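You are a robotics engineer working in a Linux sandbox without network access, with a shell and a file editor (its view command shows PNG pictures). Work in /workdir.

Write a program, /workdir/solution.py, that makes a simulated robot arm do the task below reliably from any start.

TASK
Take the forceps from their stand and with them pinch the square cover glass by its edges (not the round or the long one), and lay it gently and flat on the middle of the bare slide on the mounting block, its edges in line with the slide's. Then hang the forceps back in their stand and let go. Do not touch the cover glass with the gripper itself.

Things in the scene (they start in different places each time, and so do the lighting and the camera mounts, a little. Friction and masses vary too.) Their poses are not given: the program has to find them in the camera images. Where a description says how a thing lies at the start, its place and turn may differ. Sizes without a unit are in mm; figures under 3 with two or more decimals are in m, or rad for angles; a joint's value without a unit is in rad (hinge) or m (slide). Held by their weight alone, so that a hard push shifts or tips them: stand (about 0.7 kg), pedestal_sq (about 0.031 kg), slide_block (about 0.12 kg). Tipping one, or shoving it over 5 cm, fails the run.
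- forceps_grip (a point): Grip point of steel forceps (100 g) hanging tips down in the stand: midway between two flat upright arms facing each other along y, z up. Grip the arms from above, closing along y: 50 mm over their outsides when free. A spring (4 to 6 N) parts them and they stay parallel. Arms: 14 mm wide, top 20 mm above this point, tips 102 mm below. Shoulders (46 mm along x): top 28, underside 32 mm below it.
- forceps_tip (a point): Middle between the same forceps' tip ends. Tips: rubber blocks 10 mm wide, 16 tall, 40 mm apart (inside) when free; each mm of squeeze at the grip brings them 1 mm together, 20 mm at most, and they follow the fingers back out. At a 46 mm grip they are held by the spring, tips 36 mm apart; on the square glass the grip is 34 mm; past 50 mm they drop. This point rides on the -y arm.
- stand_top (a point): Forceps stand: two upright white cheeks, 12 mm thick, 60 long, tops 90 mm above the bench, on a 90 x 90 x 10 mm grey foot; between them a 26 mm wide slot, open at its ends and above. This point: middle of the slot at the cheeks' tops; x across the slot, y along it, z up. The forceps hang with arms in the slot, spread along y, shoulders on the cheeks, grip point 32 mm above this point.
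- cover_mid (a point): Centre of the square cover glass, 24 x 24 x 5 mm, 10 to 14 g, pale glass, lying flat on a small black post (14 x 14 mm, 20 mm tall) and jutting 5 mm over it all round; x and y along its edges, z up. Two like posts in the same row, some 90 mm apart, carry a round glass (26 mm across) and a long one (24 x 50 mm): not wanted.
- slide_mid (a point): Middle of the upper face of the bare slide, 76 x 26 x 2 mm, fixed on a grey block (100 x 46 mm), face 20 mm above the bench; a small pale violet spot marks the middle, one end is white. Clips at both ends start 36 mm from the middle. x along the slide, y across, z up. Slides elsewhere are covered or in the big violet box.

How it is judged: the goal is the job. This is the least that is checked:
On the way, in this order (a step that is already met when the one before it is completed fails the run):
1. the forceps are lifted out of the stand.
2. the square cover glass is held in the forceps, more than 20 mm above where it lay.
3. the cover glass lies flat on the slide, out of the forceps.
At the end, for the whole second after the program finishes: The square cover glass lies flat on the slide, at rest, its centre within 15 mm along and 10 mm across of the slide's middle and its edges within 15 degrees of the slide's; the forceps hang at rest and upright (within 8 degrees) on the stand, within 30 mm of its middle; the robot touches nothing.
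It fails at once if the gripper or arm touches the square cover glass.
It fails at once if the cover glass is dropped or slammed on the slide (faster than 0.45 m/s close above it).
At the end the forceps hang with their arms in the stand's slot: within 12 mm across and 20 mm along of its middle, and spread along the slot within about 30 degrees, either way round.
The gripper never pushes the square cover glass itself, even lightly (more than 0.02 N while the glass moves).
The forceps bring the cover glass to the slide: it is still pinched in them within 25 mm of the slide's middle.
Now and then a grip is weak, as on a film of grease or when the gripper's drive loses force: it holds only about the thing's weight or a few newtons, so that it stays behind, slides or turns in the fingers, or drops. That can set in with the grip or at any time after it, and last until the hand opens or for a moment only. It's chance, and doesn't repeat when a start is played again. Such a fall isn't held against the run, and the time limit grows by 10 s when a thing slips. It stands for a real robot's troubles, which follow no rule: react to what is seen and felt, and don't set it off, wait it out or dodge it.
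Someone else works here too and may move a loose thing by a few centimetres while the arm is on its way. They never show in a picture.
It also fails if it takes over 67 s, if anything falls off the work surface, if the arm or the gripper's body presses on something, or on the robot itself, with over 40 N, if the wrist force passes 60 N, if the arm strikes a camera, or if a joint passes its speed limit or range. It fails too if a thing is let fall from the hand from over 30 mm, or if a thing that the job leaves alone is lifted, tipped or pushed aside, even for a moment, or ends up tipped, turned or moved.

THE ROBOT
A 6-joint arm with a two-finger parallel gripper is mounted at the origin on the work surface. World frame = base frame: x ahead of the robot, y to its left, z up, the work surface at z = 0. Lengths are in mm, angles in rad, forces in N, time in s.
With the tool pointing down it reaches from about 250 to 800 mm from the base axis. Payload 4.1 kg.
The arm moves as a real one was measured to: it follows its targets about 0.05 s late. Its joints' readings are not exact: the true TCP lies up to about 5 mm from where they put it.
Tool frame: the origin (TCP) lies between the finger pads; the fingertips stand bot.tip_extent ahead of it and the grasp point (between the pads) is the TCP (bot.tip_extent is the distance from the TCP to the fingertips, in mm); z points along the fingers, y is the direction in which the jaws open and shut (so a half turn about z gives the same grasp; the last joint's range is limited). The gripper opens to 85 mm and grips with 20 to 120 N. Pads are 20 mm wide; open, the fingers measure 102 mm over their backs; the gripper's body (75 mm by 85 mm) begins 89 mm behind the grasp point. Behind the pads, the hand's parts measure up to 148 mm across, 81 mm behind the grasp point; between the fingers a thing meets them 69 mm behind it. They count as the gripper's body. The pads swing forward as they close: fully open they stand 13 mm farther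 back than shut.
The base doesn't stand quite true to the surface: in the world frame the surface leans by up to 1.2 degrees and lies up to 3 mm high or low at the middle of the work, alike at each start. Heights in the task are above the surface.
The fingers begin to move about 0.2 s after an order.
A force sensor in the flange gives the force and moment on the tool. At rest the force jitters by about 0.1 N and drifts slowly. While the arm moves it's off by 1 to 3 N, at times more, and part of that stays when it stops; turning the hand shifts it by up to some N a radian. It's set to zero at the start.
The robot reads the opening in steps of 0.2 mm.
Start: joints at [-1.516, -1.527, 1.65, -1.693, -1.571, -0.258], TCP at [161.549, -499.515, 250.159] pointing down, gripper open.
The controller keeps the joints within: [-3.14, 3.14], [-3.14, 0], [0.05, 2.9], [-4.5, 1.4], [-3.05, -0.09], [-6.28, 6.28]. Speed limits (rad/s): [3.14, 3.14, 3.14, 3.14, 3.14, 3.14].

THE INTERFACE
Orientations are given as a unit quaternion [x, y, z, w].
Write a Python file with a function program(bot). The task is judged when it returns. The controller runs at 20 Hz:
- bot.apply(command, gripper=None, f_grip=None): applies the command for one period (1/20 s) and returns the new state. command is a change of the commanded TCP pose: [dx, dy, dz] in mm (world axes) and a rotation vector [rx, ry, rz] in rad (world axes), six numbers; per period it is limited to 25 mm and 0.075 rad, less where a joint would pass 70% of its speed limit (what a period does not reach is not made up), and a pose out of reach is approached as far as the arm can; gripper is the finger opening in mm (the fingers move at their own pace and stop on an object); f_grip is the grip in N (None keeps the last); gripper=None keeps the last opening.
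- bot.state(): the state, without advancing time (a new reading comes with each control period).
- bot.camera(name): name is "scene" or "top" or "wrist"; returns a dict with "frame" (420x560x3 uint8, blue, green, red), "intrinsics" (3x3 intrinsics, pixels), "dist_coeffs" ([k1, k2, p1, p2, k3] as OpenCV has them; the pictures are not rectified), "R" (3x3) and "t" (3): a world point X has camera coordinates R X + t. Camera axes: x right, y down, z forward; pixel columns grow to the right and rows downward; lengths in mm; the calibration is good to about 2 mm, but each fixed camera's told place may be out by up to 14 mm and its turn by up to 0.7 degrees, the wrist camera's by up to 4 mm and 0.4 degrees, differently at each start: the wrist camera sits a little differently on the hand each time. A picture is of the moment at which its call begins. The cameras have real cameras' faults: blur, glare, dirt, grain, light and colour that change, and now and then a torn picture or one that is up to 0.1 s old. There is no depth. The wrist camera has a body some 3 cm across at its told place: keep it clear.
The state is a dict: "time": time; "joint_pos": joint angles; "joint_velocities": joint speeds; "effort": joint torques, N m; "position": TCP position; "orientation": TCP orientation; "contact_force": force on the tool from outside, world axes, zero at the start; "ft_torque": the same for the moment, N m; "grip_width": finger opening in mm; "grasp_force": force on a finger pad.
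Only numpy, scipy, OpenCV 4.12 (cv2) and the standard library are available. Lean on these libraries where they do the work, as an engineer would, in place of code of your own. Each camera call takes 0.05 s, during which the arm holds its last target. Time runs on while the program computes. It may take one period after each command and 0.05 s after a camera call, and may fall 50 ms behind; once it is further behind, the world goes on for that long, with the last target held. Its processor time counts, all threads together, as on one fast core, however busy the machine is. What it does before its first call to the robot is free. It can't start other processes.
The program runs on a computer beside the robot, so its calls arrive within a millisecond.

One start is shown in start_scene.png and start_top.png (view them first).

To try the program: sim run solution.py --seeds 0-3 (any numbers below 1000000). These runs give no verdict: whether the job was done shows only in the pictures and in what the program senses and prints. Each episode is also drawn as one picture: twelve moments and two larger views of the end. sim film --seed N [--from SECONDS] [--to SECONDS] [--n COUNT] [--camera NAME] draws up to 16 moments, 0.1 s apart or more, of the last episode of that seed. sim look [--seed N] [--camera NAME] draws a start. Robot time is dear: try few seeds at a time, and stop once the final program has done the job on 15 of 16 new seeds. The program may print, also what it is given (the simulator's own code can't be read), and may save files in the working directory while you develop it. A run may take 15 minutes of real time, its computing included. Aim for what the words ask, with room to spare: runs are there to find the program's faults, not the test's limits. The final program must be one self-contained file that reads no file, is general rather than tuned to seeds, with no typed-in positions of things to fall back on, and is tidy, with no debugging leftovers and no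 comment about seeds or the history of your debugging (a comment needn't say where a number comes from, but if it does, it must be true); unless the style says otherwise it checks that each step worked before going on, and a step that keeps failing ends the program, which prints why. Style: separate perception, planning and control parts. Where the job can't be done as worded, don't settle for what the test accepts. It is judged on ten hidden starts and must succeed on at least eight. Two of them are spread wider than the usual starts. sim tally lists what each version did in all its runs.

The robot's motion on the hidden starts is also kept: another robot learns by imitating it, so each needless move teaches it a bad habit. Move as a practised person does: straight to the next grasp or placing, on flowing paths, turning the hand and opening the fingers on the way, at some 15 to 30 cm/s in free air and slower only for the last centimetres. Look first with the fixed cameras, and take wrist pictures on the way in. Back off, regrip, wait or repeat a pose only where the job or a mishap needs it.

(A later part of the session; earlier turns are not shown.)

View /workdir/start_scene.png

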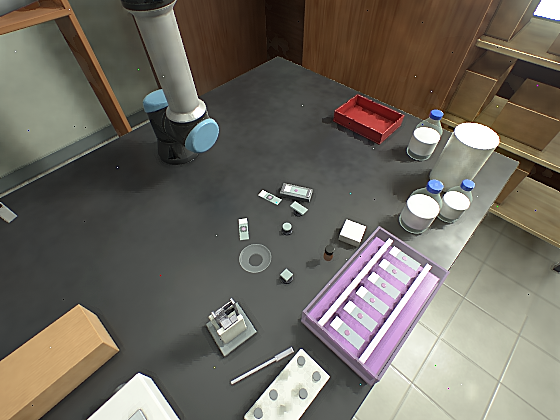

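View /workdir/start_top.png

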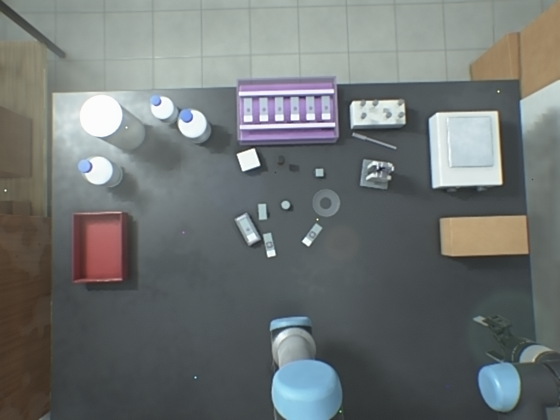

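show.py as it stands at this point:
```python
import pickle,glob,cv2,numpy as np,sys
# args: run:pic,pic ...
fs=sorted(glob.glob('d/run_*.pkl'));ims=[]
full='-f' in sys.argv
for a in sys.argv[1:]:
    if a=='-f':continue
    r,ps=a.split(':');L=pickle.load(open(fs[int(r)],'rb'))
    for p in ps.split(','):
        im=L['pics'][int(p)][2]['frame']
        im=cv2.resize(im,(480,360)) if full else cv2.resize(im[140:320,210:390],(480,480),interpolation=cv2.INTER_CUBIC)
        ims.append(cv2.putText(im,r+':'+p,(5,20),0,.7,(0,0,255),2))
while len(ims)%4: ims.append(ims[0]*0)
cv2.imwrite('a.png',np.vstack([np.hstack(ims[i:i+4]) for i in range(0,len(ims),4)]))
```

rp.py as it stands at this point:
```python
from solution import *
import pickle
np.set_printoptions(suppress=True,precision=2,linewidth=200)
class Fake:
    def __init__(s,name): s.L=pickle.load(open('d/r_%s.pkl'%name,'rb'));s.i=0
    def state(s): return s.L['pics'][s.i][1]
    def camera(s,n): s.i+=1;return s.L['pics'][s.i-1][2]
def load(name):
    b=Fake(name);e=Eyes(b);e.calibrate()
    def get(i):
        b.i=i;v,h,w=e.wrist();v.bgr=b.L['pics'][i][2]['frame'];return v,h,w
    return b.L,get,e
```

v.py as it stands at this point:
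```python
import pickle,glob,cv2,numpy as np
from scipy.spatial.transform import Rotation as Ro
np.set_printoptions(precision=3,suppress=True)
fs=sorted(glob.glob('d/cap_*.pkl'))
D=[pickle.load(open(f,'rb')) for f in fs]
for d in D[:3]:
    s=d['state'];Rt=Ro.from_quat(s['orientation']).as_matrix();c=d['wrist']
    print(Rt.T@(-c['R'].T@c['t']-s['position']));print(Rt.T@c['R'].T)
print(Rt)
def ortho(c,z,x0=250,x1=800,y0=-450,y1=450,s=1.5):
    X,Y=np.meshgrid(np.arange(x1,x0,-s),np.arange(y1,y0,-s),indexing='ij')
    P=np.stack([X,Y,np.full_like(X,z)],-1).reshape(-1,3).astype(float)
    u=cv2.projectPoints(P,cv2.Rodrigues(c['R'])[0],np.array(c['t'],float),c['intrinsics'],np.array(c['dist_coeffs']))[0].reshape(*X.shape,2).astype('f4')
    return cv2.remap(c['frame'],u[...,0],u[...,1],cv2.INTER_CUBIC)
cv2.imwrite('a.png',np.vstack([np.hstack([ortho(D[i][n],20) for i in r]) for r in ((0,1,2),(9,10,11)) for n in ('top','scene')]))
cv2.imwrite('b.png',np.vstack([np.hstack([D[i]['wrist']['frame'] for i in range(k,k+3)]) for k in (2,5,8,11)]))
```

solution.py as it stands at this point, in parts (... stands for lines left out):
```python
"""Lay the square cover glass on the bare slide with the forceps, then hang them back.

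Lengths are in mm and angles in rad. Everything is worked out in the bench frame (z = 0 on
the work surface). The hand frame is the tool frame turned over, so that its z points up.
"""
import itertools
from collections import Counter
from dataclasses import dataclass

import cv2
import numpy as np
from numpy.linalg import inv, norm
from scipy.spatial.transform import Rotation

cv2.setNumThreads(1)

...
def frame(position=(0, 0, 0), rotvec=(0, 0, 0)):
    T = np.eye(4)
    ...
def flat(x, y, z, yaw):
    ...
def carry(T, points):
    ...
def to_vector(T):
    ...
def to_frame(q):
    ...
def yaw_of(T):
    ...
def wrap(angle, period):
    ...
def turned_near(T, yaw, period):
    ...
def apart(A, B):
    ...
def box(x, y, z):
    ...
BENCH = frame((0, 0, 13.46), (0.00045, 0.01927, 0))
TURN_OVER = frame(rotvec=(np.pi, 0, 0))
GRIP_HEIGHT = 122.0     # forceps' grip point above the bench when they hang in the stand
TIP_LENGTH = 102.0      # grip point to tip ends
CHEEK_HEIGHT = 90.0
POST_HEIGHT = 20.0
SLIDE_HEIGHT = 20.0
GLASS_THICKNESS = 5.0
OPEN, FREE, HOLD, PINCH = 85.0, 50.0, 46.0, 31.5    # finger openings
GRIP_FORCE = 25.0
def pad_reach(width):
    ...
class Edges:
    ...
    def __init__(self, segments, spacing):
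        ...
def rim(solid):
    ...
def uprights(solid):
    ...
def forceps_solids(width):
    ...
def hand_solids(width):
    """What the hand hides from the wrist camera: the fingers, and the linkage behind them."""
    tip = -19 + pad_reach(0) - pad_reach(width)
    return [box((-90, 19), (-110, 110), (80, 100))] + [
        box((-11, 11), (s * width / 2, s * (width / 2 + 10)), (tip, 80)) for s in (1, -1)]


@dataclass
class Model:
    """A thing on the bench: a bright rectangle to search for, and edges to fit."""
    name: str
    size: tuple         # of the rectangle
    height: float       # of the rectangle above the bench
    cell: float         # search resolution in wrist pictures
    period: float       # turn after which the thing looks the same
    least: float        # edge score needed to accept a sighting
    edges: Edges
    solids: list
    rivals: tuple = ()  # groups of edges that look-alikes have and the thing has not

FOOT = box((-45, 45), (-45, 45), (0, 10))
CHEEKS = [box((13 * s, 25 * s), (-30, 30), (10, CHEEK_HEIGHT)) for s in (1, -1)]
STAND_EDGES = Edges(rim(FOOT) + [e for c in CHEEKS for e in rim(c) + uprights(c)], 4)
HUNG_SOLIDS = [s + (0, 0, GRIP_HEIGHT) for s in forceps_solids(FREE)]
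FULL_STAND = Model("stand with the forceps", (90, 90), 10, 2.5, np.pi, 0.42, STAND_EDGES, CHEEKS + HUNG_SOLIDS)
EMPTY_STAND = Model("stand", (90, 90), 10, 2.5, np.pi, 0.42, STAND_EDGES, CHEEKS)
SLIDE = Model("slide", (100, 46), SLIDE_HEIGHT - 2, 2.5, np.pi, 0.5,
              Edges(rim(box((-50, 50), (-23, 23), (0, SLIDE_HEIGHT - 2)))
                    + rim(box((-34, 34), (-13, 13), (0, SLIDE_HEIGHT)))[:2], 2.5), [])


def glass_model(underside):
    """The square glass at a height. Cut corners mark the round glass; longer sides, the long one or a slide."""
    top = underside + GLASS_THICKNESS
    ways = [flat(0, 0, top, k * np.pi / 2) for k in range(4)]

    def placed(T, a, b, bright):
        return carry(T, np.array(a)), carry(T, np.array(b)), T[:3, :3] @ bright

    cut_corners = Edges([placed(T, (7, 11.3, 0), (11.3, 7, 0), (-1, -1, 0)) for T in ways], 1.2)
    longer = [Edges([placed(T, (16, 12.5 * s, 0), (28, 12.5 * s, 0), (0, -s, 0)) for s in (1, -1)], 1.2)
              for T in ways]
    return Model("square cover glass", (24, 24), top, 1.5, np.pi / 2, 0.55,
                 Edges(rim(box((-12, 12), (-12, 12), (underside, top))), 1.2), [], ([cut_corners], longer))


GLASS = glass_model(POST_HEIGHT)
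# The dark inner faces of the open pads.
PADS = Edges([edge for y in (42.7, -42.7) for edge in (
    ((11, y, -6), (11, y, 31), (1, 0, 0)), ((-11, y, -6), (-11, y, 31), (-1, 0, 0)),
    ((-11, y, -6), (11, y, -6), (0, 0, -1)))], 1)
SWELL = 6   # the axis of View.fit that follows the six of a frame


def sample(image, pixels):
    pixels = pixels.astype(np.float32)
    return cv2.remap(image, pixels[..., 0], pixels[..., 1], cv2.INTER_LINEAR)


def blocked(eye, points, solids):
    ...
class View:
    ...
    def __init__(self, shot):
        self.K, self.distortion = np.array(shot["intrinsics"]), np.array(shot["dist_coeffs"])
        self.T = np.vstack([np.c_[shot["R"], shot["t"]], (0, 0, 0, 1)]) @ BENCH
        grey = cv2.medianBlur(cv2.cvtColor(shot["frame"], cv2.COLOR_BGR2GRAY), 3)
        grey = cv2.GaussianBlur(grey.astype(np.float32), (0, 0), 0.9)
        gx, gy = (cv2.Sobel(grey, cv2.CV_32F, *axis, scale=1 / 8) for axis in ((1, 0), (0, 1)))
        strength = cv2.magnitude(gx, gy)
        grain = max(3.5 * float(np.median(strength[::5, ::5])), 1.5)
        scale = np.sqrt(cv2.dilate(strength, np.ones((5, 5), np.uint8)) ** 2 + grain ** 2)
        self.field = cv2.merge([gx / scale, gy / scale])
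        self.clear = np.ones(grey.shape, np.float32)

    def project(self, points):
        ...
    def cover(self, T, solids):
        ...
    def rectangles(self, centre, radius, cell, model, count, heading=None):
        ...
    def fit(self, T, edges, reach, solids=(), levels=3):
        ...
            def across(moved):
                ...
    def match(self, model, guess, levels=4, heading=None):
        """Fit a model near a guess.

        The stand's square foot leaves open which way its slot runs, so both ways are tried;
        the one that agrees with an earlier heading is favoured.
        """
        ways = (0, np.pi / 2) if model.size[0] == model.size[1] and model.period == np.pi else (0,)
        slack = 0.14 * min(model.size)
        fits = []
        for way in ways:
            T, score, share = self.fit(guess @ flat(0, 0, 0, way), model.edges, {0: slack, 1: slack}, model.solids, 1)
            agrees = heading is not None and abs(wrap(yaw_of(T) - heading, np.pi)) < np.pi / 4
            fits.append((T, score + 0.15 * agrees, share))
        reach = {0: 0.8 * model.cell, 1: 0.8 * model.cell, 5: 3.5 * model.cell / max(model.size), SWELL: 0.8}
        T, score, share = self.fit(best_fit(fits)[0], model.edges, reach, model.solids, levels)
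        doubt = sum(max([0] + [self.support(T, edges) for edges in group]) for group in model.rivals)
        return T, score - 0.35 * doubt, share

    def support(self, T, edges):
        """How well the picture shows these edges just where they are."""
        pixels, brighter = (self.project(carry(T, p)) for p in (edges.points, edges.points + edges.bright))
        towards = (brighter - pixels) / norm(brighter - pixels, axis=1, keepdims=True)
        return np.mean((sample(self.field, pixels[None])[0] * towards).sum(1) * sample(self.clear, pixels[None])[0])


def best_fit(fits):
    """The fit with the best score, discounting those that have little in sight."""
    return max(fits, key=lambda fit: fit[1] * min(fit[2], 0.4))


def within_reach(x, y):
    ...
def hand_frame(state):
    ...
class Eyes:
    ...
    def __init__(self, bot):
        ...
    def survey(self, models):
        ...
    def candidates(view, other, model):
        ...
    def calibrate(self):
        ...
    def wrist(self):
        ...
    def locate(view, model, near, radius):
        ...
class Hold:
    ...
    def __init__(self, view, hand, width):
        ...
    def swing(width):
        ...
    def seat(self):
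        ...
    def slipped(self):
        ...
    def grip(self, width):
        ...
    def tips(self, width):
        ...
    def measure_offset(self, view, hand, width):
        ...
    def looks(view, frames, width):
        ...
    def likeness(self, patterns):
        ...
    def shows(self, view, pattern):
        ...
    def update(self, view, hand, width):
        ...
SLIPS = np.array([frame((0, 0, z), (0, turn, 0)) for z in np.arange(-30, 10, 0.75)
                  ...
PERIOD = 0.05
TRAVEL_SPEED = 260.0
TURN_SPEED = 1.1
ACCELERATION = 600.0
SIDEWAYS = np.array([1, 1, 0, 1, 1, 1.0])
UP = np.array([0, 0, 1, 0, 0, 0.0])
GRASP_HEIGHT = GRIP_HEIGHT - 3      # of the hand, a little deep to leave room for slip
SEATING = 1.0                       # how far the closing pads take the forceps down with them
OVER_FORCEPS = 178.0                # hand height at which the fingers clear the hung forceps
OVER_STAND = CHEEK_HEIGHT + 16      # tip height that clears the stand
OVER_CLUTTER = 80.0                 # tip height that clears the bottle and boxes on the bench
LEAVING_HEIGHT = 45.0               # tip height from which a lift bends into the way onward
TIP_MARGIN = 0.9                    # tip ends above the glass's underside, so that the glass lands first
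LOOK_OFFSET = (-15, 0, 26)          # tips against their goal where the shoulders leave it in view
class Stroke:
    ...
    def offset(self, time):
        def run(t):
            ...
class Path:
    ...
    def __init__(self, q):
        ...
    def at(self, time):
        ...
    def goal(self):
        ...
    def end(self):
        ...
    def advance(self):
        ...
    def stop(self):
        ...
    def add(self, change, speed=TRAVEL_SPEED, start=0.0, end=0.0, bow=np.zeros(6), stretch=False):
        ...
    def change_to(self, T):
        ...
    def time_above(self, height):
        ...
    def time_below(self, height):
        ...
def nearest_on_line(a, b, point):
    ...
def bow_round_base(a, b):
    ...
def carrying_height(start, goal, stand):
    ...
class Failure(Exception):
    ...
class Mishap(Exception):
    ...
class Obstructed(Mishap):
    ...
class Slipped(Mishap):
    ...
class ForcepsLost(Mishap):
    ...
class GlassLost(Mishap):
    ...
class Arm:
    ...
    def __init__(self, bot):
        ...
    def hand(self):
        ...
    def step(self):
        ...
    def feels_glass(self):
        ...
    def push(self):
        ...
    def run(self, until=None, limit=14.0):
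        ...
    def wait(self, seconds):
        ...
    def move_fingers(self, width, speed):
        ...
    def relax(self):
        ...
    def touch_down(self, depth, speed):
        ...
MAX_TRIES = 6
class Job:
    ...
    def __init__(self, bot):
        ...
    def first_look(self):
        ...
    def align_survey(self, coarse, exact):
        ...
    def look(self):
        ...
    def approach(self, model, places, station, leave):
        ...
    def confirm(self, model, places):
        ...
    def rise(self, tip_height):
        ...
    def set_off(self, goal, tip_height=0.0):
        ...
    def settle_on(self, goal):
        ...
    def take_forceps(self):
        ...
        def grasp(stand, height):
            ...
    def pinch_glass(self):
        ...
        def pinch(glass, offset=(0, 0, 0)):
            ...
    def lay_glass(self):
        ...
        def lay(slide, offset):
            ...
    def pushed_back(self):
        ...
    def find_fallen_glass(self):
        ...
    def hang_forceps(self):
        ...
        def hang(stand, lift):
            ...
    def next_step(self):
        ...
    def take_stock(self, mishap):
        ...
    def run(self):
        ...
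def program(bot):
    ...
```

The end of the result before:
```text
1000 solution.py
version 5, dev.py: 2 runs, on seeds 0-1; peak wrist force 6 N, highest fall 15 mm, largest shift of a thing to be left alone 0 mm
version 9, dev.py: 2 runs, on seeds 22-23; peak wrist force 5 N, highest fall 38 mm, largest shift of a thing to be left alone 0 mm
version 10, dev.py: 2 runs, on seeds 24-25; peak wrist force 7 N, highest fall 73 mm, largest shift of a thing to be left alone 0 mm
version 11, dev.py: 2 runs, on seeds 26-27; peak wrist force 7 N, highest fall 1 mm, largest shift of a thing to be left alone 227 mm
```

```bash
cd /workdir; sim tally; grep -v ' slip ' out_g.txt; python3 show.py -f 26g:3,10,11,12,13,14,15,16,17,18,19,20 27g:3,9,10,11,12,13,14,15,16,17,18,19
```

View /workdir/a.png

```text
versions 1-2: 46 runs
version 3, ey.py: 1 runs, on seeds 3; peak wrist force 3 N, highest fall 0 mm, largest shift of a thing to be left alone 0 mm
version 4, ey.py: 1 runs, on seeds 3; peak wrist force 5 N, highest fall 0 mm, largest shift of a thing to be left alone 0 mm
version 5, dev.py: 2 runs, on seeds 0-1; peak wrist force 6 N, highest fall 15 mm, largest shift of a thing to be left alone 0 mm
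version 6, dev.py: 4 runs, on seeds 1-4; peak wrist force 7 N, highest fall 1 mm, largest shift of a thing to be left alone 0 mm
version 7, dev.py: 8 runs, on seeds 5-12; peak wrist force 7 N, highest fall 1 mm, largest shift of a thing to be left alone 0 mm
version 8, dev.py: 8 runs, on seeds 14-21; peak wrist force 7 N, highest fall 1 mm, largest shift of a thing to be left alone 0 mm
version 9, dev.py: 2 runs, on seeds 22-23; peak wrist force 5 N, highest fall 38 mm, largest shift of a thing to be left alone 0 mm
version 10, dev.py: 2 runs, on seeds 24-25; peak wrist force 7 N, highest fall 73 mm, largest shift of a thing to be left alone 0 mm
version 11, dev.py: 2 runs, on seeds 26-27; peak wrist force 7 N, highest fall 1 mm, largest shift of a thing to be left alone 227 mm
version 12, dev.py: 2 runs, on seeds 28-29; peak wrist force 14 N, highest fall 1 mm, largest shift of a thing to be left alone 0 mm
version 13, solution.py: 8 runs, on seeds 200-207; peak wrist force 7 N, highest fall 1 mm, largest shift of a thing to be left alone 0 mm
version 14, solution.py as it stands: 16 runs, on seeds 300-315; peak wrist force 6 N, highest fall 1 mm, largest shift of a thing to be left alone 0 mm
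seed 26: ran (17.38 s, 0.28 s of it while the program computed)
  peaks (forces smoothed over 0.04 s; joint_speed as a share of its limit): {'wrist_N': 7.33, 'joint_speed': 0.25}
  printed:
    0.20 #4 survey [2, 1, 3] [569.3 106.0 0.0 18.0] 0.00 0.00
    3.43 #5 locate stand with the [449.6 289.2 0.0 11.2] 0.73 0.70
    4.03 #6 locate stand with the [448.3 280.9 0.0 10.9] 0.86 0.48
    4.33 #7 locate stand with the [448.1 281.1 0.0 10.6] 0.80 0.52
    4.58 #8 locate stand with the [448.2 281.2 0.0 10.1] 0.80 0.52
    6.58 #11 locate square cover g [586.5 98.8 0.0 20.9] 0.80 1.00
    7.18 #12 locate square cover g [587.2 98.2 0.0 19.9] 0.84 1.00
    7.48 #13 locate square cover g [587.3 98.4 0.0 20.9] 0.89 1.00
    9.58 #16 locate slide [564.7 -128.0 0.0 156.8] 0.85 1.00
    10.18 #17 locate slide [565.3 -127.7 0.0 156.6] 0.93 0.68
    10.48 #18 locate slide [565.7 -127.8 0.0 156.3] 0.93 0.61
    11.28 #18 touch True [566.7 -128.2 123.3 -23.7] 0.00 0.00
    13.28 #19 locate stand [449.4 280.9 0.0 10.8] 0.83 0.79
    13.88 #20 locate stand [448.4 281.2 0.0 10.4] 0.88 0.50
    14.13 #21 locate stand [448.2 281.2 0.0 10.4] 0.89 0.42
    15.08 #21 touch True [449.2 281.3 119.5 10.4] 0.00 0.00
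    16.03 #22 hang shows  [448.4 281.2 121.0 10.4] 0.53 0.52
    Done: the cover glass is on the slide and the forceps are back in the stand.
    LOG de217
seed 27: ran (16.09 s, 0.34 s of it while the program computed)
  peaks (forces smoothed over 0.04 s; joint_speed as a share of its limit): {'wrist_N': 5.02, 'joint_speed': 0.39}; upsets: ['slide_block was moved 32 mm at 5.9 s']
  printed:
    0.20 #4 survey [1, 2, 1] [579.4 -12.6 0.0 0.0] 0.00 0.00
    2.54 #5 locate stand with the [662.8 -196.3 0.0 170.4] 0.69 0.65
    3.14 #6 locate stand with the [662.4 -196.0 0.0 170.4] 0.76 0.47
    3.64 #7 locate stand with the [663.1 -195.6 0.0 170.7] 0.65 0.51
    5.54 #10 locate square cover g [610.9 -76.4 0.0 11.2] 0.56 1.00
    6.14 #11 locate square cover g [611.6 -76.6 0.0 9.2] 0.69 1.00
    6.44 #12 locate square cover g [611.9 -76.4 0.0 11.2] 0.68 1.00
    8.59 #15 locate slide [609.1 130.0 0.0 159.2] 0.71 1.00
    9.19 #16 locate slide [606.7 132.1 0.0 159.6] 0.88 0.60
    9.49 #17 locate slide [607.2 132.4 0.0 159.2] 0.91 0.60
    10.29 #17 touch True [606.9 132.5 123.1 -20.8] 0.00 0.00
    11.94 #18 locate stand [662.6 -195.7 0.0 170.4] 0.78 0.78
    12.54 #19 locate stand [662.5 -195.5 0.0 170.7] 0.86 0.53
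    12.79 #20 locate stand [662.6 -195.8 0.0 170.7] 0.79 0.41
    13.74 #20 touch True [661.5 -195.6 119.3 -9.3] 0.00 0.00
    14.74 #21 hang shows  [659.6 -195.3 121.0 -9.3] 0.56 0.17
    Done: the cover glass is on the slide and the forceps are back in the stand.
    LOG 13f4d0
seed 26 drawn, picture: /workdir/pics/film_46_26.png
seed 27 drawn, picture: /workdir/pics/film_46_27.png
2 run
```

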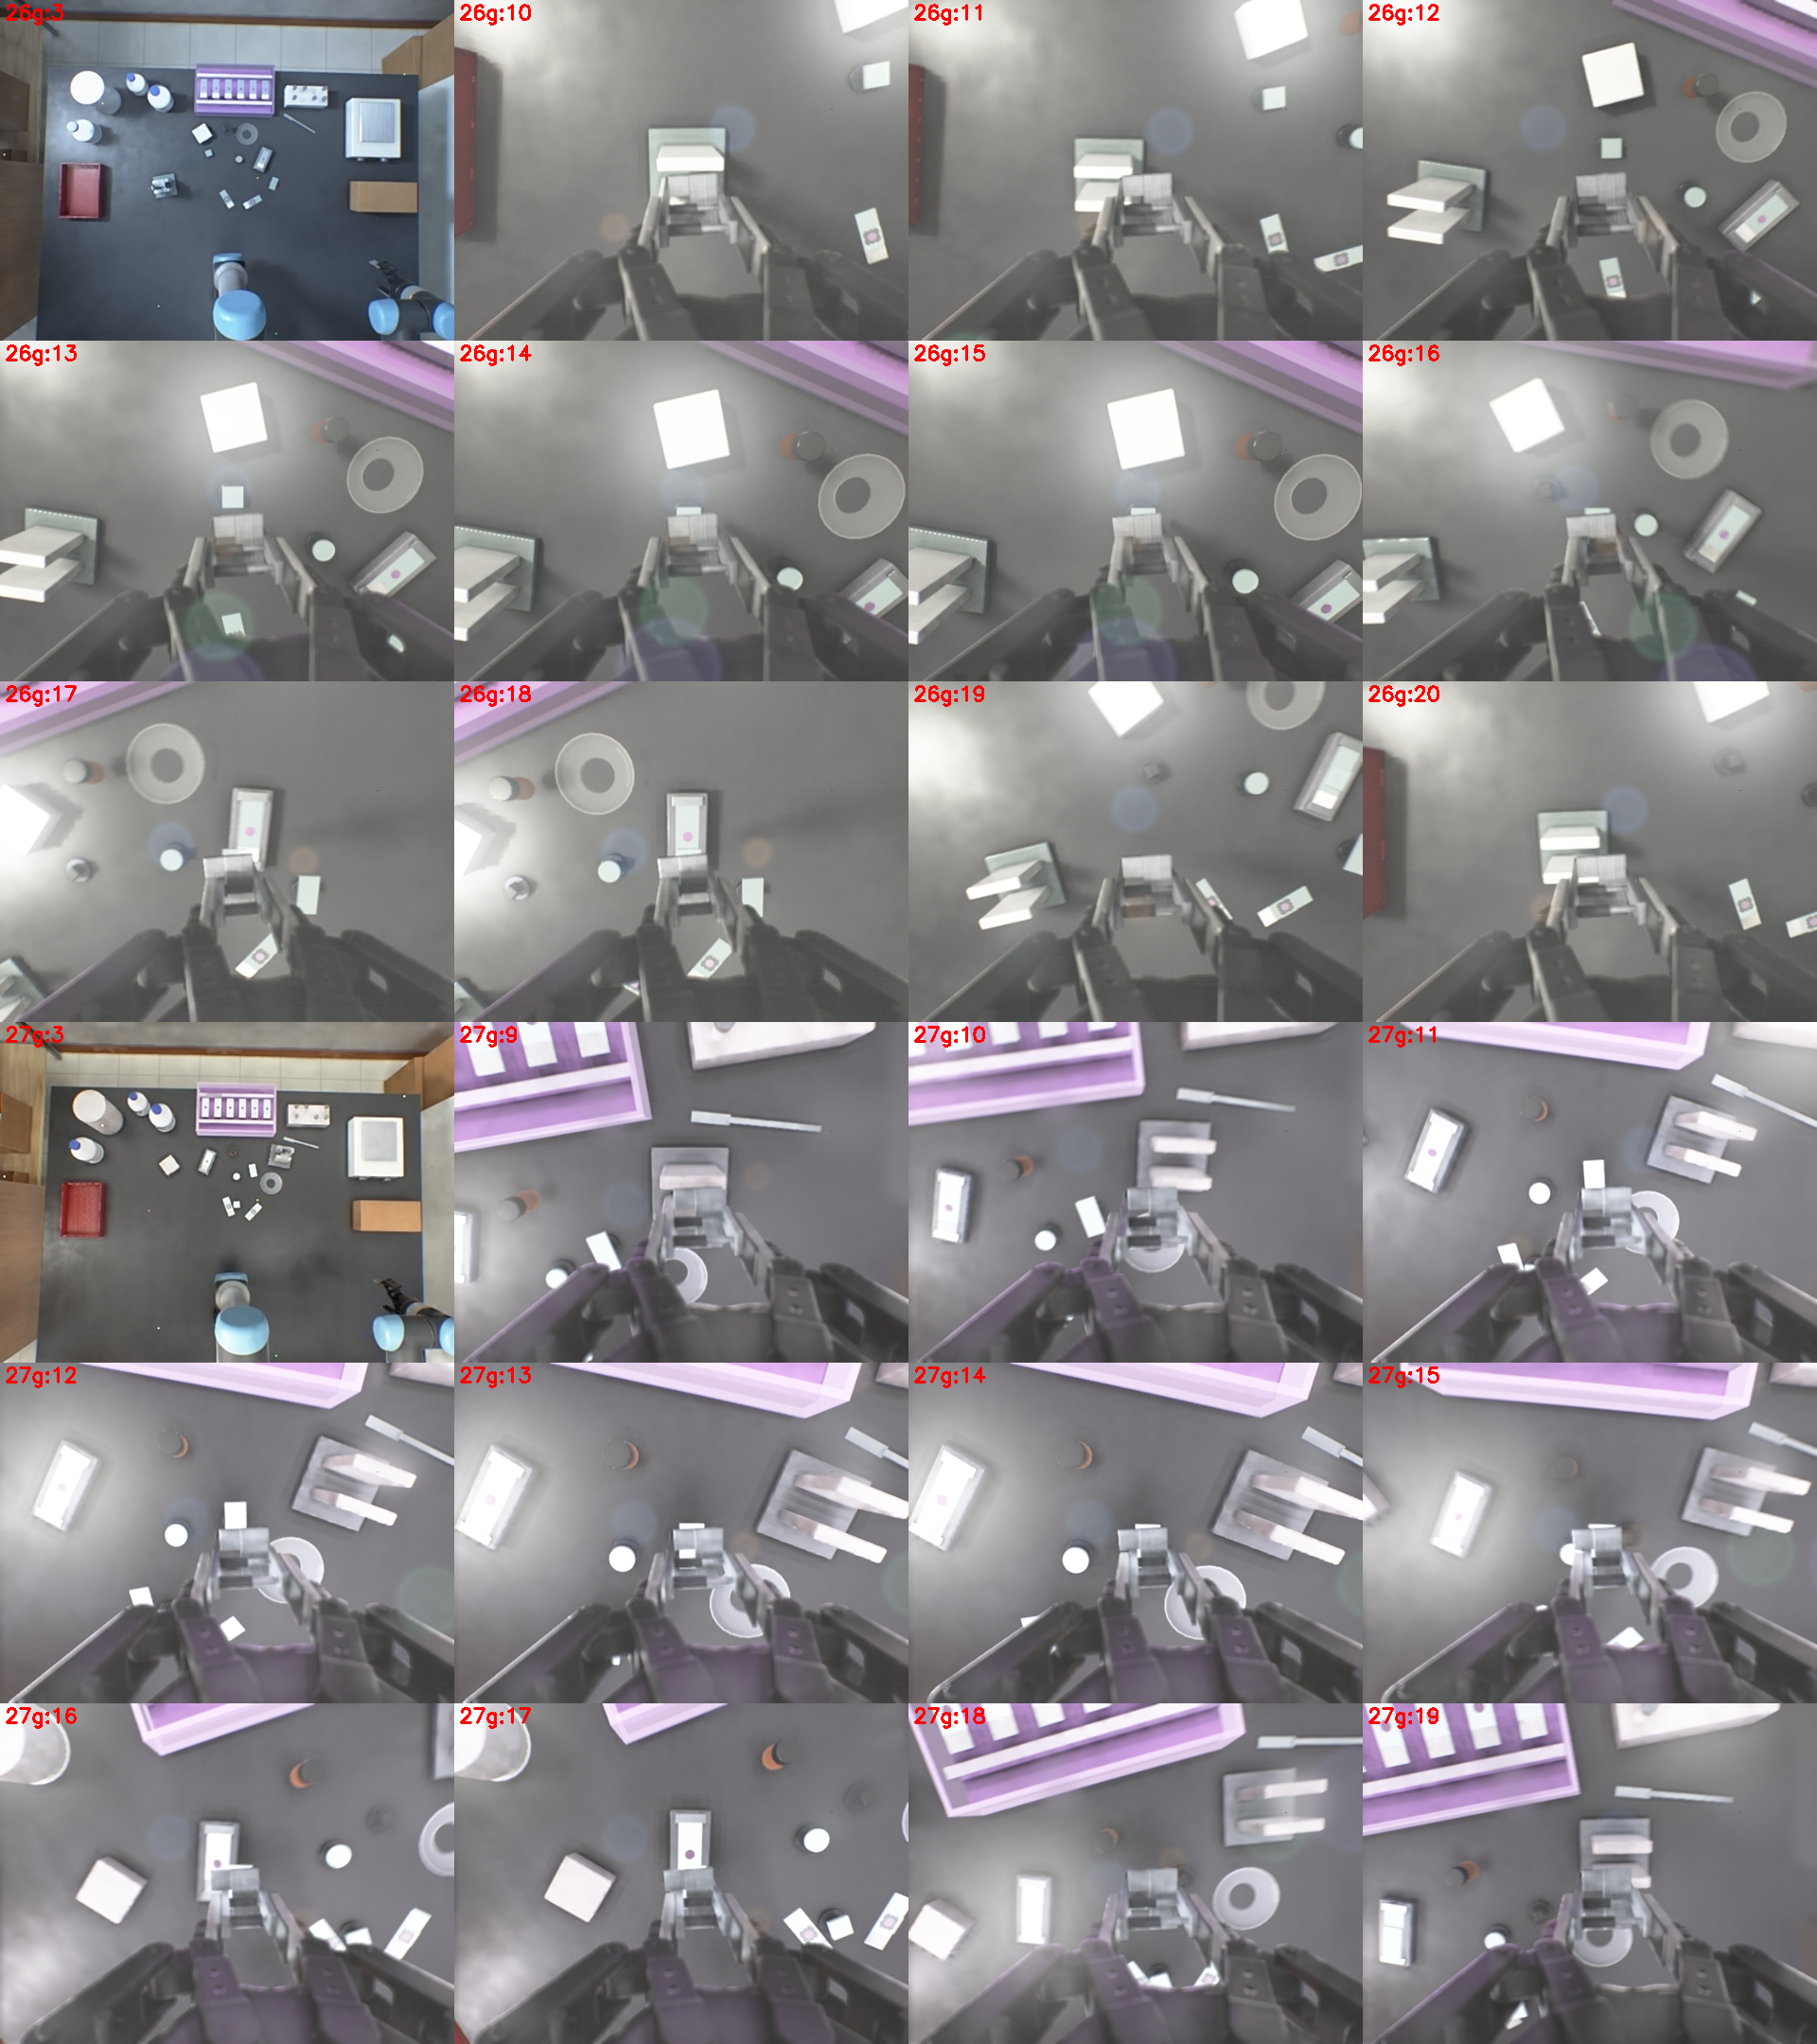

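```bash
cd /workdir; cat > t10.py <<'E'
from rp import *
L,get,e=load('27g');top,side=View(L['pics'][3][2]),View(L['pics'][4][2])
for v in (top,side):
  for g in v.rectangles((400,0),560,3,GLASS,8):
    T,s,_=v.match(GLASS,g,2);print(T[:2,3],round(np.degrees(yaw_of(T))),'%.2f'%s,[np.round([v.support(T,x) for x in gr],2) for gr in GLASS.rivals])
  print()
cv2.imwrite('a.png',np.hstack([cv2.resize(L['pics'][3][2]['frame'][150:260,240:350],None,fx=7,fy=7,interpolation=cv2.INTER_CUBIC),cv2.resize(L['pics'][4][2]['frame'][170:280,210:320],None,fx=7,fy=7,interpolation=cv2.INTER_CUBIC)]))
E
python3 t10.py
```

View /workdir/a.png

```text
[462.86 -15.89] 3 0.52 [array([0.75]), array([ 0.05, -0.11, -0.42, -0.01])]
[579.39 -12.61] 0 0.49 [array([0.92]), array([-0.01, -0.02, -0.03, -0.01])]
[432.03   8.1 ] 24 0.35 [array([0.51]), array([ 0.63,  0.02,  0.05, -0.2 ])]
[ 453.3  -101.81] 48 0.35 [array([0.54]), array([ 0.01,  0.65,  0.02, -0.01])]
[418.02 -69.2 ] 48 0.35 [array([0.54]), array([0.01, 0.04, 0.02, 0.66])]
[476.81  25.4 ] 24 0.40 [array([0.52]), array([ 0.06,  0.03,  0.51, -0.18])]
[ 660.22 -184.71] 0 0.18 [array([0.55]), array([-0.1 , -0.12, -0.03,  0.62])]
[618.58 -78.68] 3 0.21 [array([0.53]), array([ 0.04,  0.05,  0.74, -0.01])]

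[581.55  -3.78] 0 0.46 [array([0.91]), array([-0.17, -0.03, -0.03, -0.14])]
[492.52  24.11] 24 0.33 [array([0.51]), array([ 0.02, -0.  ,  0.48, -0.01])]
[ 638.34 -213.98] -10 0.35 [array([0.46]), array([ 0.18, -0.18, -0.14, -0.05])]
[469.07 -98.94] 51 0.18 [array([0.53]), array([0.01, 0.95, 0.01, 0.03])]
[618.45 -68.11] 13 0.23 [array([0.37]), array([-0.04, -0.01,  0.84, -0.22])]
[ 702.3  -225.64] -10 0.21 [array([0.47]), array([-0.01, -0.13,  0.38, -0.13])]
[757.94 186.35] 0 0.24 [array([0.2]), array([ 0.44, -0.02, -0.02,  0.35])]
[434.87 -67.57] 42 0.17 [array([0.54]), array([-0.02,  0.04, -0.03,  0.87])]
```

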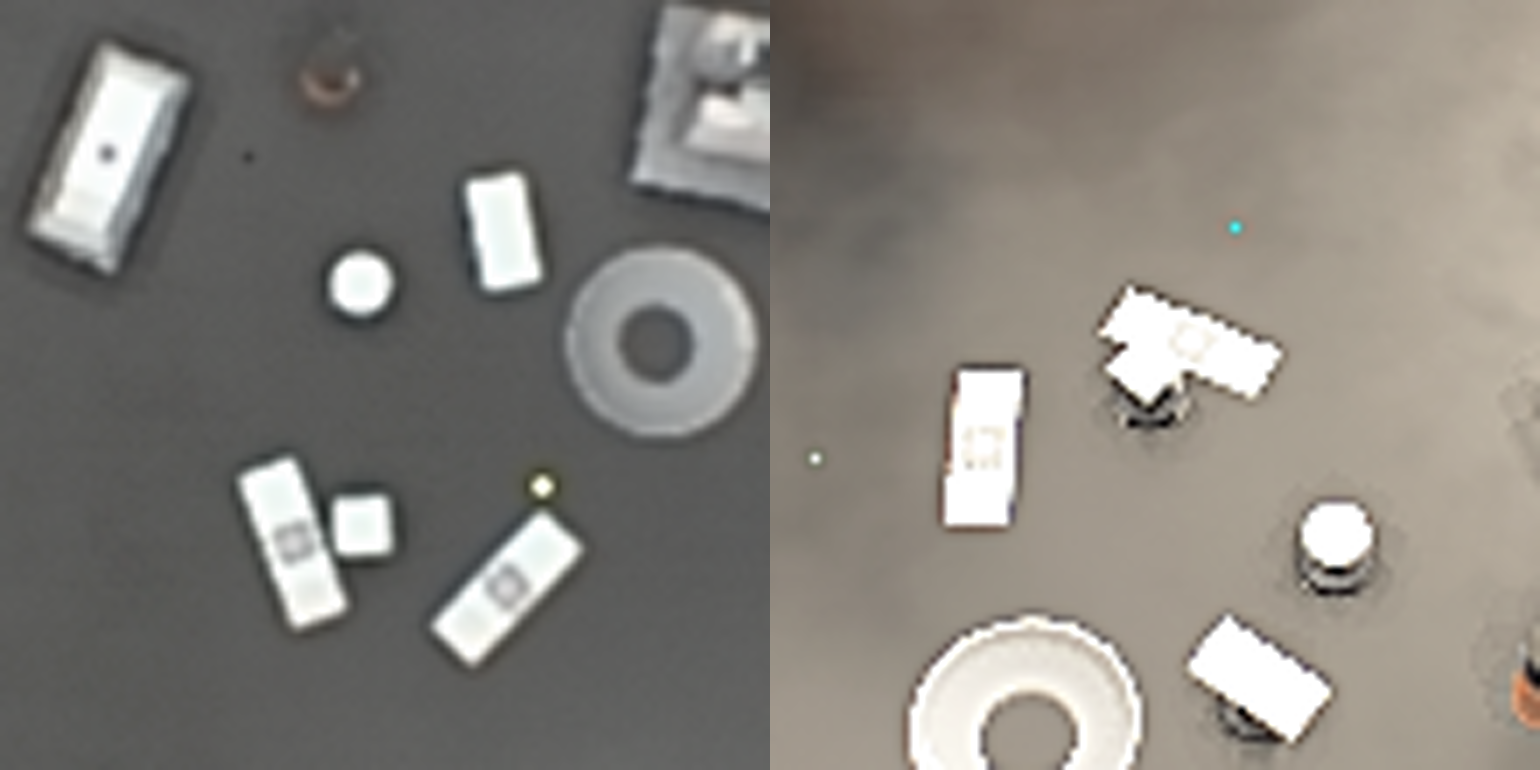

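```bash
cd /workdir; python3 - <<'E'
s=open('solution.py').read()
def rep(a,b):
    global s
    assert a in s,a
    s=s.replace(a,b,1)
def cut(a,b,new):
    global s
    i=s.index(a);j=s.index(b,i);s=s[:i]+new+s[j:]
rep("    rivals: tuple = ()  # groups of edges that look-alikes have and the thing has not\n","    likeness: Callable = None   # (view, frame) to a score that tells the thing from its look-alikes\n")
rep("from dataclasses import dataclass\n","from dataclasses import dataclass\nfrom typing import Callable\n")
cut("def glass_model","GLASS = ",'''def glass_model(underside):
    """The square cover glass, lying at a height."""
    top = underside + GLASS_THICKNESS
    side = Edges([((12, -12, 0), (12, 12, 0), (-1, 0, 0))], 1.2)
    running_on = Edges([((16, 12 * s, 0), (28, 12 * s, 0), (0, -s, 0)) for s in (1, -1)], 1.2)
    eighths = np.arange(8) * np.pi / 4
    ring = np.c_[np.cos(eighths), np.sin(eighths), 0 * eighths]

    def likeness(view, T):
        """High only with four closed sides (the long glass runs on) and full corners (the round one has none)."""
        T = T @ frame((0, 0, top))
        closed = min(view.support(way, side) - max(view.support(way, running_on), 0)
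                     for way in (T @ flat(0, 0, 0, turn) for turn in eighths[::2]))
        inner, border, outer = (view.brightness(T, ring * radius) for radius in (7, 14.5, 24))
        corners = np.median(border[1::2]) - np.median(border[::2])
        corners /= max(np.median(inner) - np.median(outer), 8)
        return closed, corners

    return Model("square cover glass", (24, 24), top, 1.5, np.pi / 2, 0.55,
                 Edges(rim(box((-12, 12), (-12, 12), (underside, top))), 1.2), [], likeness)


''')
rep("        self.clear = np.ones(grey.shape, np.float32)","        self.grey, self.clear = grey, np.ones(grey.shape, np.float32)")
cut("        doubt = sum(","def best_fit",'''        return T, score, share

    def support(self, T, edges):
        """How well the picture shows these edges where they are, give or take a pixel."""
        return self.fit(T, edges, {SWELL: 1.2}, levels=1)[1]

    def brightness(self, T, points):
        return sample(self.grey, self.project(carry(T, points))[None])[0]


''')
open('solution.py','w').write(s)
E
cat > t11.py <<'E'
from rp import *
import glob
R=[];W=[]
sets=[(f,pickle.load(open(f,'rb'))) for f in sorted(glob.glob('d/cap_*.pkl'))]
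sets=[('c%d'%k,d['top'],d['scene']) for k,(f,d) in enumerate(sets)]
for f in sorted(glob.glob('d/r_*[a-h].pkl')):
    name=f[4:-4];L,get,e=load(name);sets.append((name,L['pics'][3][2],L['pics'][4][2]))
    for i,kind,nm,T,sc,sh in L['tr']:
        if kind=='locate' and nm.startswith('square') and name[-1]!='f':
            v,h,w=get(i);v.cover(h,hand_solids(w)+forceps_solids(w))
            for g in v.rectangles(T[:2,3],160,1.5,GLASS,4):
                F,s,share=v.match(GLASS,g)
                if s>.5 and share>.3: W.append((apart(F,T)<5 and name!='27g',s,*GLASS.likeness(v,F),share))
W=np.array(W,float);a=W[W[:,0]==1];b=W[W[:,0]==0]
print('wrist true',len(a),np.percentile(a[:,1:],[0,3,10,50],axis=0),sep='\n');print('others',len(b));print(b[np.argsort(-np.minimum(b[:,2],b[:,3]*1.5))[:8],1:])
for name,t,s in sets:
    o=name.ljust(4)
    for v in (View(t),View(s)):
        c=[]
        for g in v.rectangles((400,0),560,3,GLASS,6):
            T,sc,_=v.match(GLASS,g,3);c.append((sc,*GLASS.likeness(v,T)))
        c.sort(key=lambda x:-min(x[1],2*x[2]));o+=' || '+' | '.join('%.2f %5.2f %5.2f'%x for x in c[:3])
    print(o)
E
python3 t11.py
```

```text
wrist true
79
[[ 0.69 -0.07  0.62  0.38]
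 [ 0.81  0.    0.69  0.74]
 [ 0.86  0.    0.75  0.75]
 [ 0.93  0.87  0.92  1.  ]]
others 162
[[0.85 0.66 0.64 0.99]
 [0.87 0.65 0.69 1.  ]
 [0.84 0.48 0.73 0.99]
 [0.61 0.5  0.3  1.  ]
 [0.67 0.22 0.11 1.  ]
 [0.64 0.64 0.05 1.  ]
 [0.66 0.64 0.03 1.  ]
 [0.76 0.03 0.84 1.  ]]
c0   || 0.87  0.85  0.25 | 0.79  0.71 -0.06 | 0.75 -0.54  0.31 || 0.83  0.78  0.28 | 0.78  0.74  0.08 | 0.71 -0.70  0.42
c1   || 0.81  0.79  0.19 | 0.79  0.74 -0.01 | 0.79 -0.17  0.29 || 0.78 -0.01  0.42 | 0.70 -0.14  0.34 | 0.74 -0.18  0.24
c2   || 0.81  0.81  0.20 | 0.78  0.74  0.03 | 0.72 -0.10  0.28 || 0.76  0.68  0.25 | 0.73  0.13  0.18 | 0.79 -0.11  0.35
c3   || 0.83  0.81  0.15 | 0.79  0.75 -0.03 | 0.76 -0.21  0.20 || 0.78  0.65  0.13 | 0.73  0.61  0.04 | 0.78 -0.34  0.42
c4   || 0.84  0.81  0.12 | 0.69  0.02  0.08 | 0.72 -0.05  0.15 || 0.76  0.32  0.31 | 0.72  0.57  0.06 | 0.69  0.02  0.20
c5   || 0.81  0.76  0.16 | 0.78  0.03  0.18 | 0.76  0.68 -0.05 || 0.80  0.70  0.28 | 0.74  0.70  0.03 | 0.80 -0.05  0.26
c6   || 0.85  0.83  0.21 | 0.76  0.71 -0.02 | 0.68 -0.35  0.11 || 0.68  0.48  0.23 | 0.76 -0.01  0.40 | 0.80 -0.12  0.40
c7   || 0.81  0.78  0.22 | 0.80  0.69  0.05 | 0.71 -0.17  0.19 || 0.81  0.75  0.34 | 0.83  0.03  0.39 | 0.79 -0.12  0.26
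c8   || 0.80  0.79  0.22 | 0.77 -0.16  0.13 | 0.75 -0.18  0.14 || 0.80  0.71  0.23 | 0.72  0.66 -0.01 | 0.79 -0.04  0.31
c9   || 0.82  0.80  0.23 | 0.76  0.04  0.15 | 0.77  0.73 -0.00 || 0.85  0.83  0.32 | 0.74  0.68  0.00 | 0.75 -0.11  0.31
c10  || 0.82  0.80  0.21 | 0.72 -0.01  0.07 | 0.74 -0.05  0.18 || 0.73 -0.41  0.31 | 0.68 -0.59  0.31 | 0.68 -0.62  0.34
c11  || 0.85  0.80  0.19 | 0.79  0.74 -0.04 | 0.79 -0.22  0.28 || 0.85  0.80  0.31 | 0.76  0.74  0.01 | 0.79 -0.18  0.32
c12  || 0.83  0.82  0.19 | 0.78  0.73  0.02 | 0.80 -0.22  0.31 || 0.83  0.79  0.32 | 0.78  0.76  0.09 | 0.80 -0.07  0.35
c13  || 0.86  0.84  0.23 | 0.79  0.74 -0.05 | 0.77 -0.35  0.35 || 0.86  0.82  0.31 | 0.57  0.17  0.53 | 0.75 -0.36  0.29
c14  || 0.84  0.80  0.24 | 0.76  0.62 -0.03 | 0.74 -0.17  0.23 || 0.78  0.66  0.20 | 0.73  0.71 -0.03 | 0.78 -0.27  0.32
c15  || 0.83  0.77  0.18 | 0.80 -0.22  0.26 | 0.80 -0.27  0.30 || 0.87  0.81  0.24 | 0.77  0.73  0.06 | 0.79 -0.16  0.35
c16  || 0.82  0.81  0.19 | 0.78  0.74 -0.04 | 0.76 -0.24  0.21 || 0.79  0.73  0.23 | 0.73  0.70 -0.01 | 0.81 -0.05  0.47
c17  || 0.84  0.79  0.20 | 0.79  0.74 -0.02 | 0.80 -0.19  0.29 || 0.85  0.73  0.31 | 0.76  0.71  0.09 | 0.74 -0.41  0.37
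c18  || 0.86  0.80  0.27 | 0.81  0.72 -0.02 | 0.76 -0.47  0.31 || 0.82  0.80  0.46 | 0.76  0.68  0.20 | 0.50  0.20  0.31
c19  || 0.82  0.81  0.26 | 0.77  0.70  0.03 | 0.77 -0.29  0.22 || 0.79  0.08  0.40 | 0.57 -0.01  0.23 | 0.74 -0.12  0.39
c20  || 0.79  0.62  0.07 | 0.74 -0.18  0.21 | 0.75 -0.20  0.26 || 0.82  0.76  0.29 | 0.65 -0.13  0.24 | 0.79 -0.15  0.35
c21  || 0.83  0.83  0.17 | 0.80 -0.19  0.31 | 0.79 -0.20  0.30 || 0.86  0.85  0.30 | 0.76 -0.37  0.42 | 0.74 -0.38  0.34
c22  || 0.81  0.77  0.25 | 0.71  0.07  0.09 | 0.76  0.06  0.14 || 0.82  0.68  0.20 | 0.72 -0.05  0.24 | 0.80 -0.18  0.39
c23  || 0.81  0.77  0.18 | 0.72  0.13  0.09 | 0.78  0.74 -0.00 || 0.83  0.75  0.34 | 0.80 -0.08  0.37 | 0.69 -0.28  0.38
c24  || 0.82  0.77  0.13 | 0.75  0.04  0.20 | 0.76 -0.16  0.16 || 0.82  0.72  0.26 | 0.73  0.67 -0.04 | 0.79 -0.08  0.37
c25  || 0.83  0.79  0.21 | 0.76 -0.00  0.16 | 0.72 -0.02  0.11 || 0.85  0.81  0.42 | 0.75  0.64  0.11 | 0.77 -0.18  0.42
c26  || 0.84  0.82  0.26 | 0.77  0.74  0.02 | 0.74 -0.36  0.29 || 0.69  0.48  0.42 | 0.80  0.04  0.35 | 0.71 -0.15  0.30
c27  || 0.84  0.80  0.15 | 0.79  0.10  0.11 | 0.76 -0.17  0.21 || 0.81  0.32  0.15 | 0.70  0.20  0.19 | 0.75  0.72  0.02
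c28  || 0.85  0.82  0.24 | 0.80  0.77  0.03 | 0.78 -0.22  0.29 || 0.57 -0.21  0.09 | 0.69 -0.25  0.22 | 0.71 -0.34  0.25
c29  || 0.85  0.83  0.20 | 0.80  0.73 -0.02 | 0.79 -0.19  0.31 || 0.85  0.80  0.32 | 0.74  0.70 -0.01 | 0.82 -0.07  0.30
0a   || 0.87  0.85  0.23 | 0.77  0.70 -0.03 | 0.78 -0.37  0.32 || 0.83  0.78  0.33 | 0.77  0.71  0.10 | 0.77 -0.34  0.39
10c  || 0.86  0.83  0.25 | 0.80  0.71 -0.00 | 0.75 -0.45  0.31 || 0.84  0.80  0.33 | 0.74  0.73  0.01 | 0.83 -0.04  0.29
11c  || 0.83  0.79  0.15 | 0.75  0.57  0.07 | 0.77 -0.36  0.28 || 0.84  0.80  0.26 | 0.81  0.02  0.39 | 0.78 -0.08  0.33
12c  || 0.81  0.81  0.22 | 0.77 -0.08  0.17 | 0.78  0.48 -0.08 || 0.80  0.46  0.22 | 0.81 -0.12  0.41 | 0.73 -0.35  0.21
14d  || 0.80  0.79  0.24 | 0.76 -0.18  0.15 | 0.76 -0.25  0.31 || 0.81  0.66  0.41 | 0.69  0.66  0.05 | 0.76 -0.06  0.38
15d  || 0.81  0.78  0.12 | 0.75 -0.08  0.15 | 0.76 -0.16  0.11 || 0.83  0.80  0.36 | 0.78  0.08  0.25 | 0.79 -0.11  0.45
16d  || 0.79  0.73  0.11 | 0.75  0.71  0.02 | 0.74 -0.14  0.13 || 0.82  0.74  0.37 | 0.72  0.61 -0.00 | 0.78 -0.13  0.49
17d  || 0.83  0.75  0.21 | 0.79  0.76 -0.02 | 0.78 -0.27  0.30 || 0.76  0.62  0.34 | 0.74 -0.36  0.33 | 0.74 -0.43  0.31
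18d  || 0.89  0.88  0.23 | 0.78  0.66 -0.03 | 0.66 -0.67  0.31 || 0.84  0.82  0.23 | 0.78  0.05  0.34 | 0.80 -0.06  0.40
19d  || 0.81  0.79  0.19 | 0.75 -0.20  0.19 | 0.74 -0.24  0.19 || 0.80  0.65  0.18 | 0.75  0.69  0.02 | 0.80 -0.04  0.38
1a   || 0.81  0.78  0.17 | 0.75  0.67 -0.04 | 0.76 -0.12  0.16 || 0.83  0.55  0.27 | 0.74  0.63  0.03 | 0.73 -0.07  0.19
1b   || 0.81  0.78  0.17 | 0.75  0.67 -0.04 | 0.76 -0.12  0.16 || 0.83  0.55  0.27 | 0.74  0.63  0.03 | 0.73 -0.07  0.19
20d  || 0.87  0.79  0.21 | 0.80  0.76  0.07 | 0.78 -0.26  0.26 || 0.85  0.83  0.31 | 0.83  0.01  0.32 | 0.80 -0.05  0.29
21d  || 0.81  0.77  0.19 | 0.75  0.63  0.01 | 0.73 -0.20  0.16 || 0.76  0.59  0.11 | 0.75  0.69  0.09 | 0.74  0.08  0.25
22e  || 0.81  0.77  0.19 | 0.78  0.75  0.05 | 0.78  0.03  0.17 || 0.72  0.61  0.33 | 0.79  0.02  0.31 | 0.55 -0.01  0.22
23e  || 0.81  0.75  0.16 | 0.75  0.71  0.01 | 0.74 -0.23  0.15 || 0.83  0.69  0.32 | 0.71  0.63  0.10 | 0.80  0.04  0.33
24f  || 0.82  0.79  0.18 | 0.78  0.74  0.02 | 0.77 -0.27  0.27 || 0.81  0.69  0.27 | 0.71  0.01  0.45 | 0.75 -0.12  0.26
25f  || 0.81  0.73  0.15 | 0.75 -0.07  0.09 | 0.73 -0.20  0.21 || 0.84  0.83  0.39 | 0.80  0.12  0.31 | 0.75  0.69  0.04
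26g  || 0.82  0.79  0.18 | 0.71 -0.12  0.18 | 0.75 -0.23  0.19 || 0.81  0.74  0.28 | 0.74  0.69 -0.01 | 0.72 -0.06  0.25
27g  || 0.80  0.68  0.19 | 0.82  0.78 -0.00 | 0.75 -0.22  0.33 || 0.78  0.75  0.11 | 0.57  0.14  0.58 | 0.48 -0.22  0.27
28h  || 0.84  0.83  0.20 | 0.79  0.09  0.30 | 0.78  0.73 -0.02 || 0.85  0.56  0.27 | 0.73  0.71 -0.04 | 0.70 -0.78  0.38
29h  || 0.87  0.85  0.18 | 0.79  0.76 -0.01 | 0.78 -0.31  0.34 || 0.83  0.82  0.28 | 0.78  0.56  0.02 | 0.77 -0.19  0.28
2b   || 0.84  0.80  0.21 | 0.79  0.65  0.02 | 0.79 -0.28  0.29 || 0.82  0.77  0.39 | 0.76 -0.32  0.42 | 0.74 -0.48  0.30
3b   || 0.86  0.80  0.16 | 0.80  0.72 -0.00 | 0.76 -0.46  0.30 || 0.84  0.81  0.31 | 0.76  0.73  0.06 | 0.78 -0.49  0.36
4b   || 0.85  0.82  0.23 | 0.78  0.74 -0.04 | 0.79 -0.28  0.30 || 0.86  0.70  0.26 | 0.76  0.64 -0.05 | 0.82 -0.29  0.42
5c   || 0.82  0.78  0.23 | 0.76 -0.28  0.26 | 0.77 -0.29  0.22 || 0.79  0.68  0.31 | 0.73  0.63  0.02 | 0.72 -0.21  0.25
6c   || 0.82  0.79  0.16 | 0.76  0.75 -0.02 | 0.77 -0.18  0.32 || 0.81  0.04  0.30 | 0.62  0.00  0.26 | 0.73 -0.26  0.31
7c   || 0.85  0.84  0.23 | 0.79  0.73 -0.05 | 0.77 -0.35  0.31 || 0.86  0.84  0.32 | 0.80  0.06  0.37 | 0.77  0.74  0.02
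8c   || 0.84  0.84  0.19 | 0.79  0.76 -0.00 | 0.79 -0.25  0.32 || 0.84  0.78  0.35 | 0.79  0.70  0.10 | 0.56  0.25  0.06
9c   || 0.83  0.73  0.24 | 0.74  0.62 -0.03 | 0.72 -0.59  0.30 || 0.82  0.66  0.39 | 0.73  0.65 -0.01 | 0.78 -0.06  0.36
```

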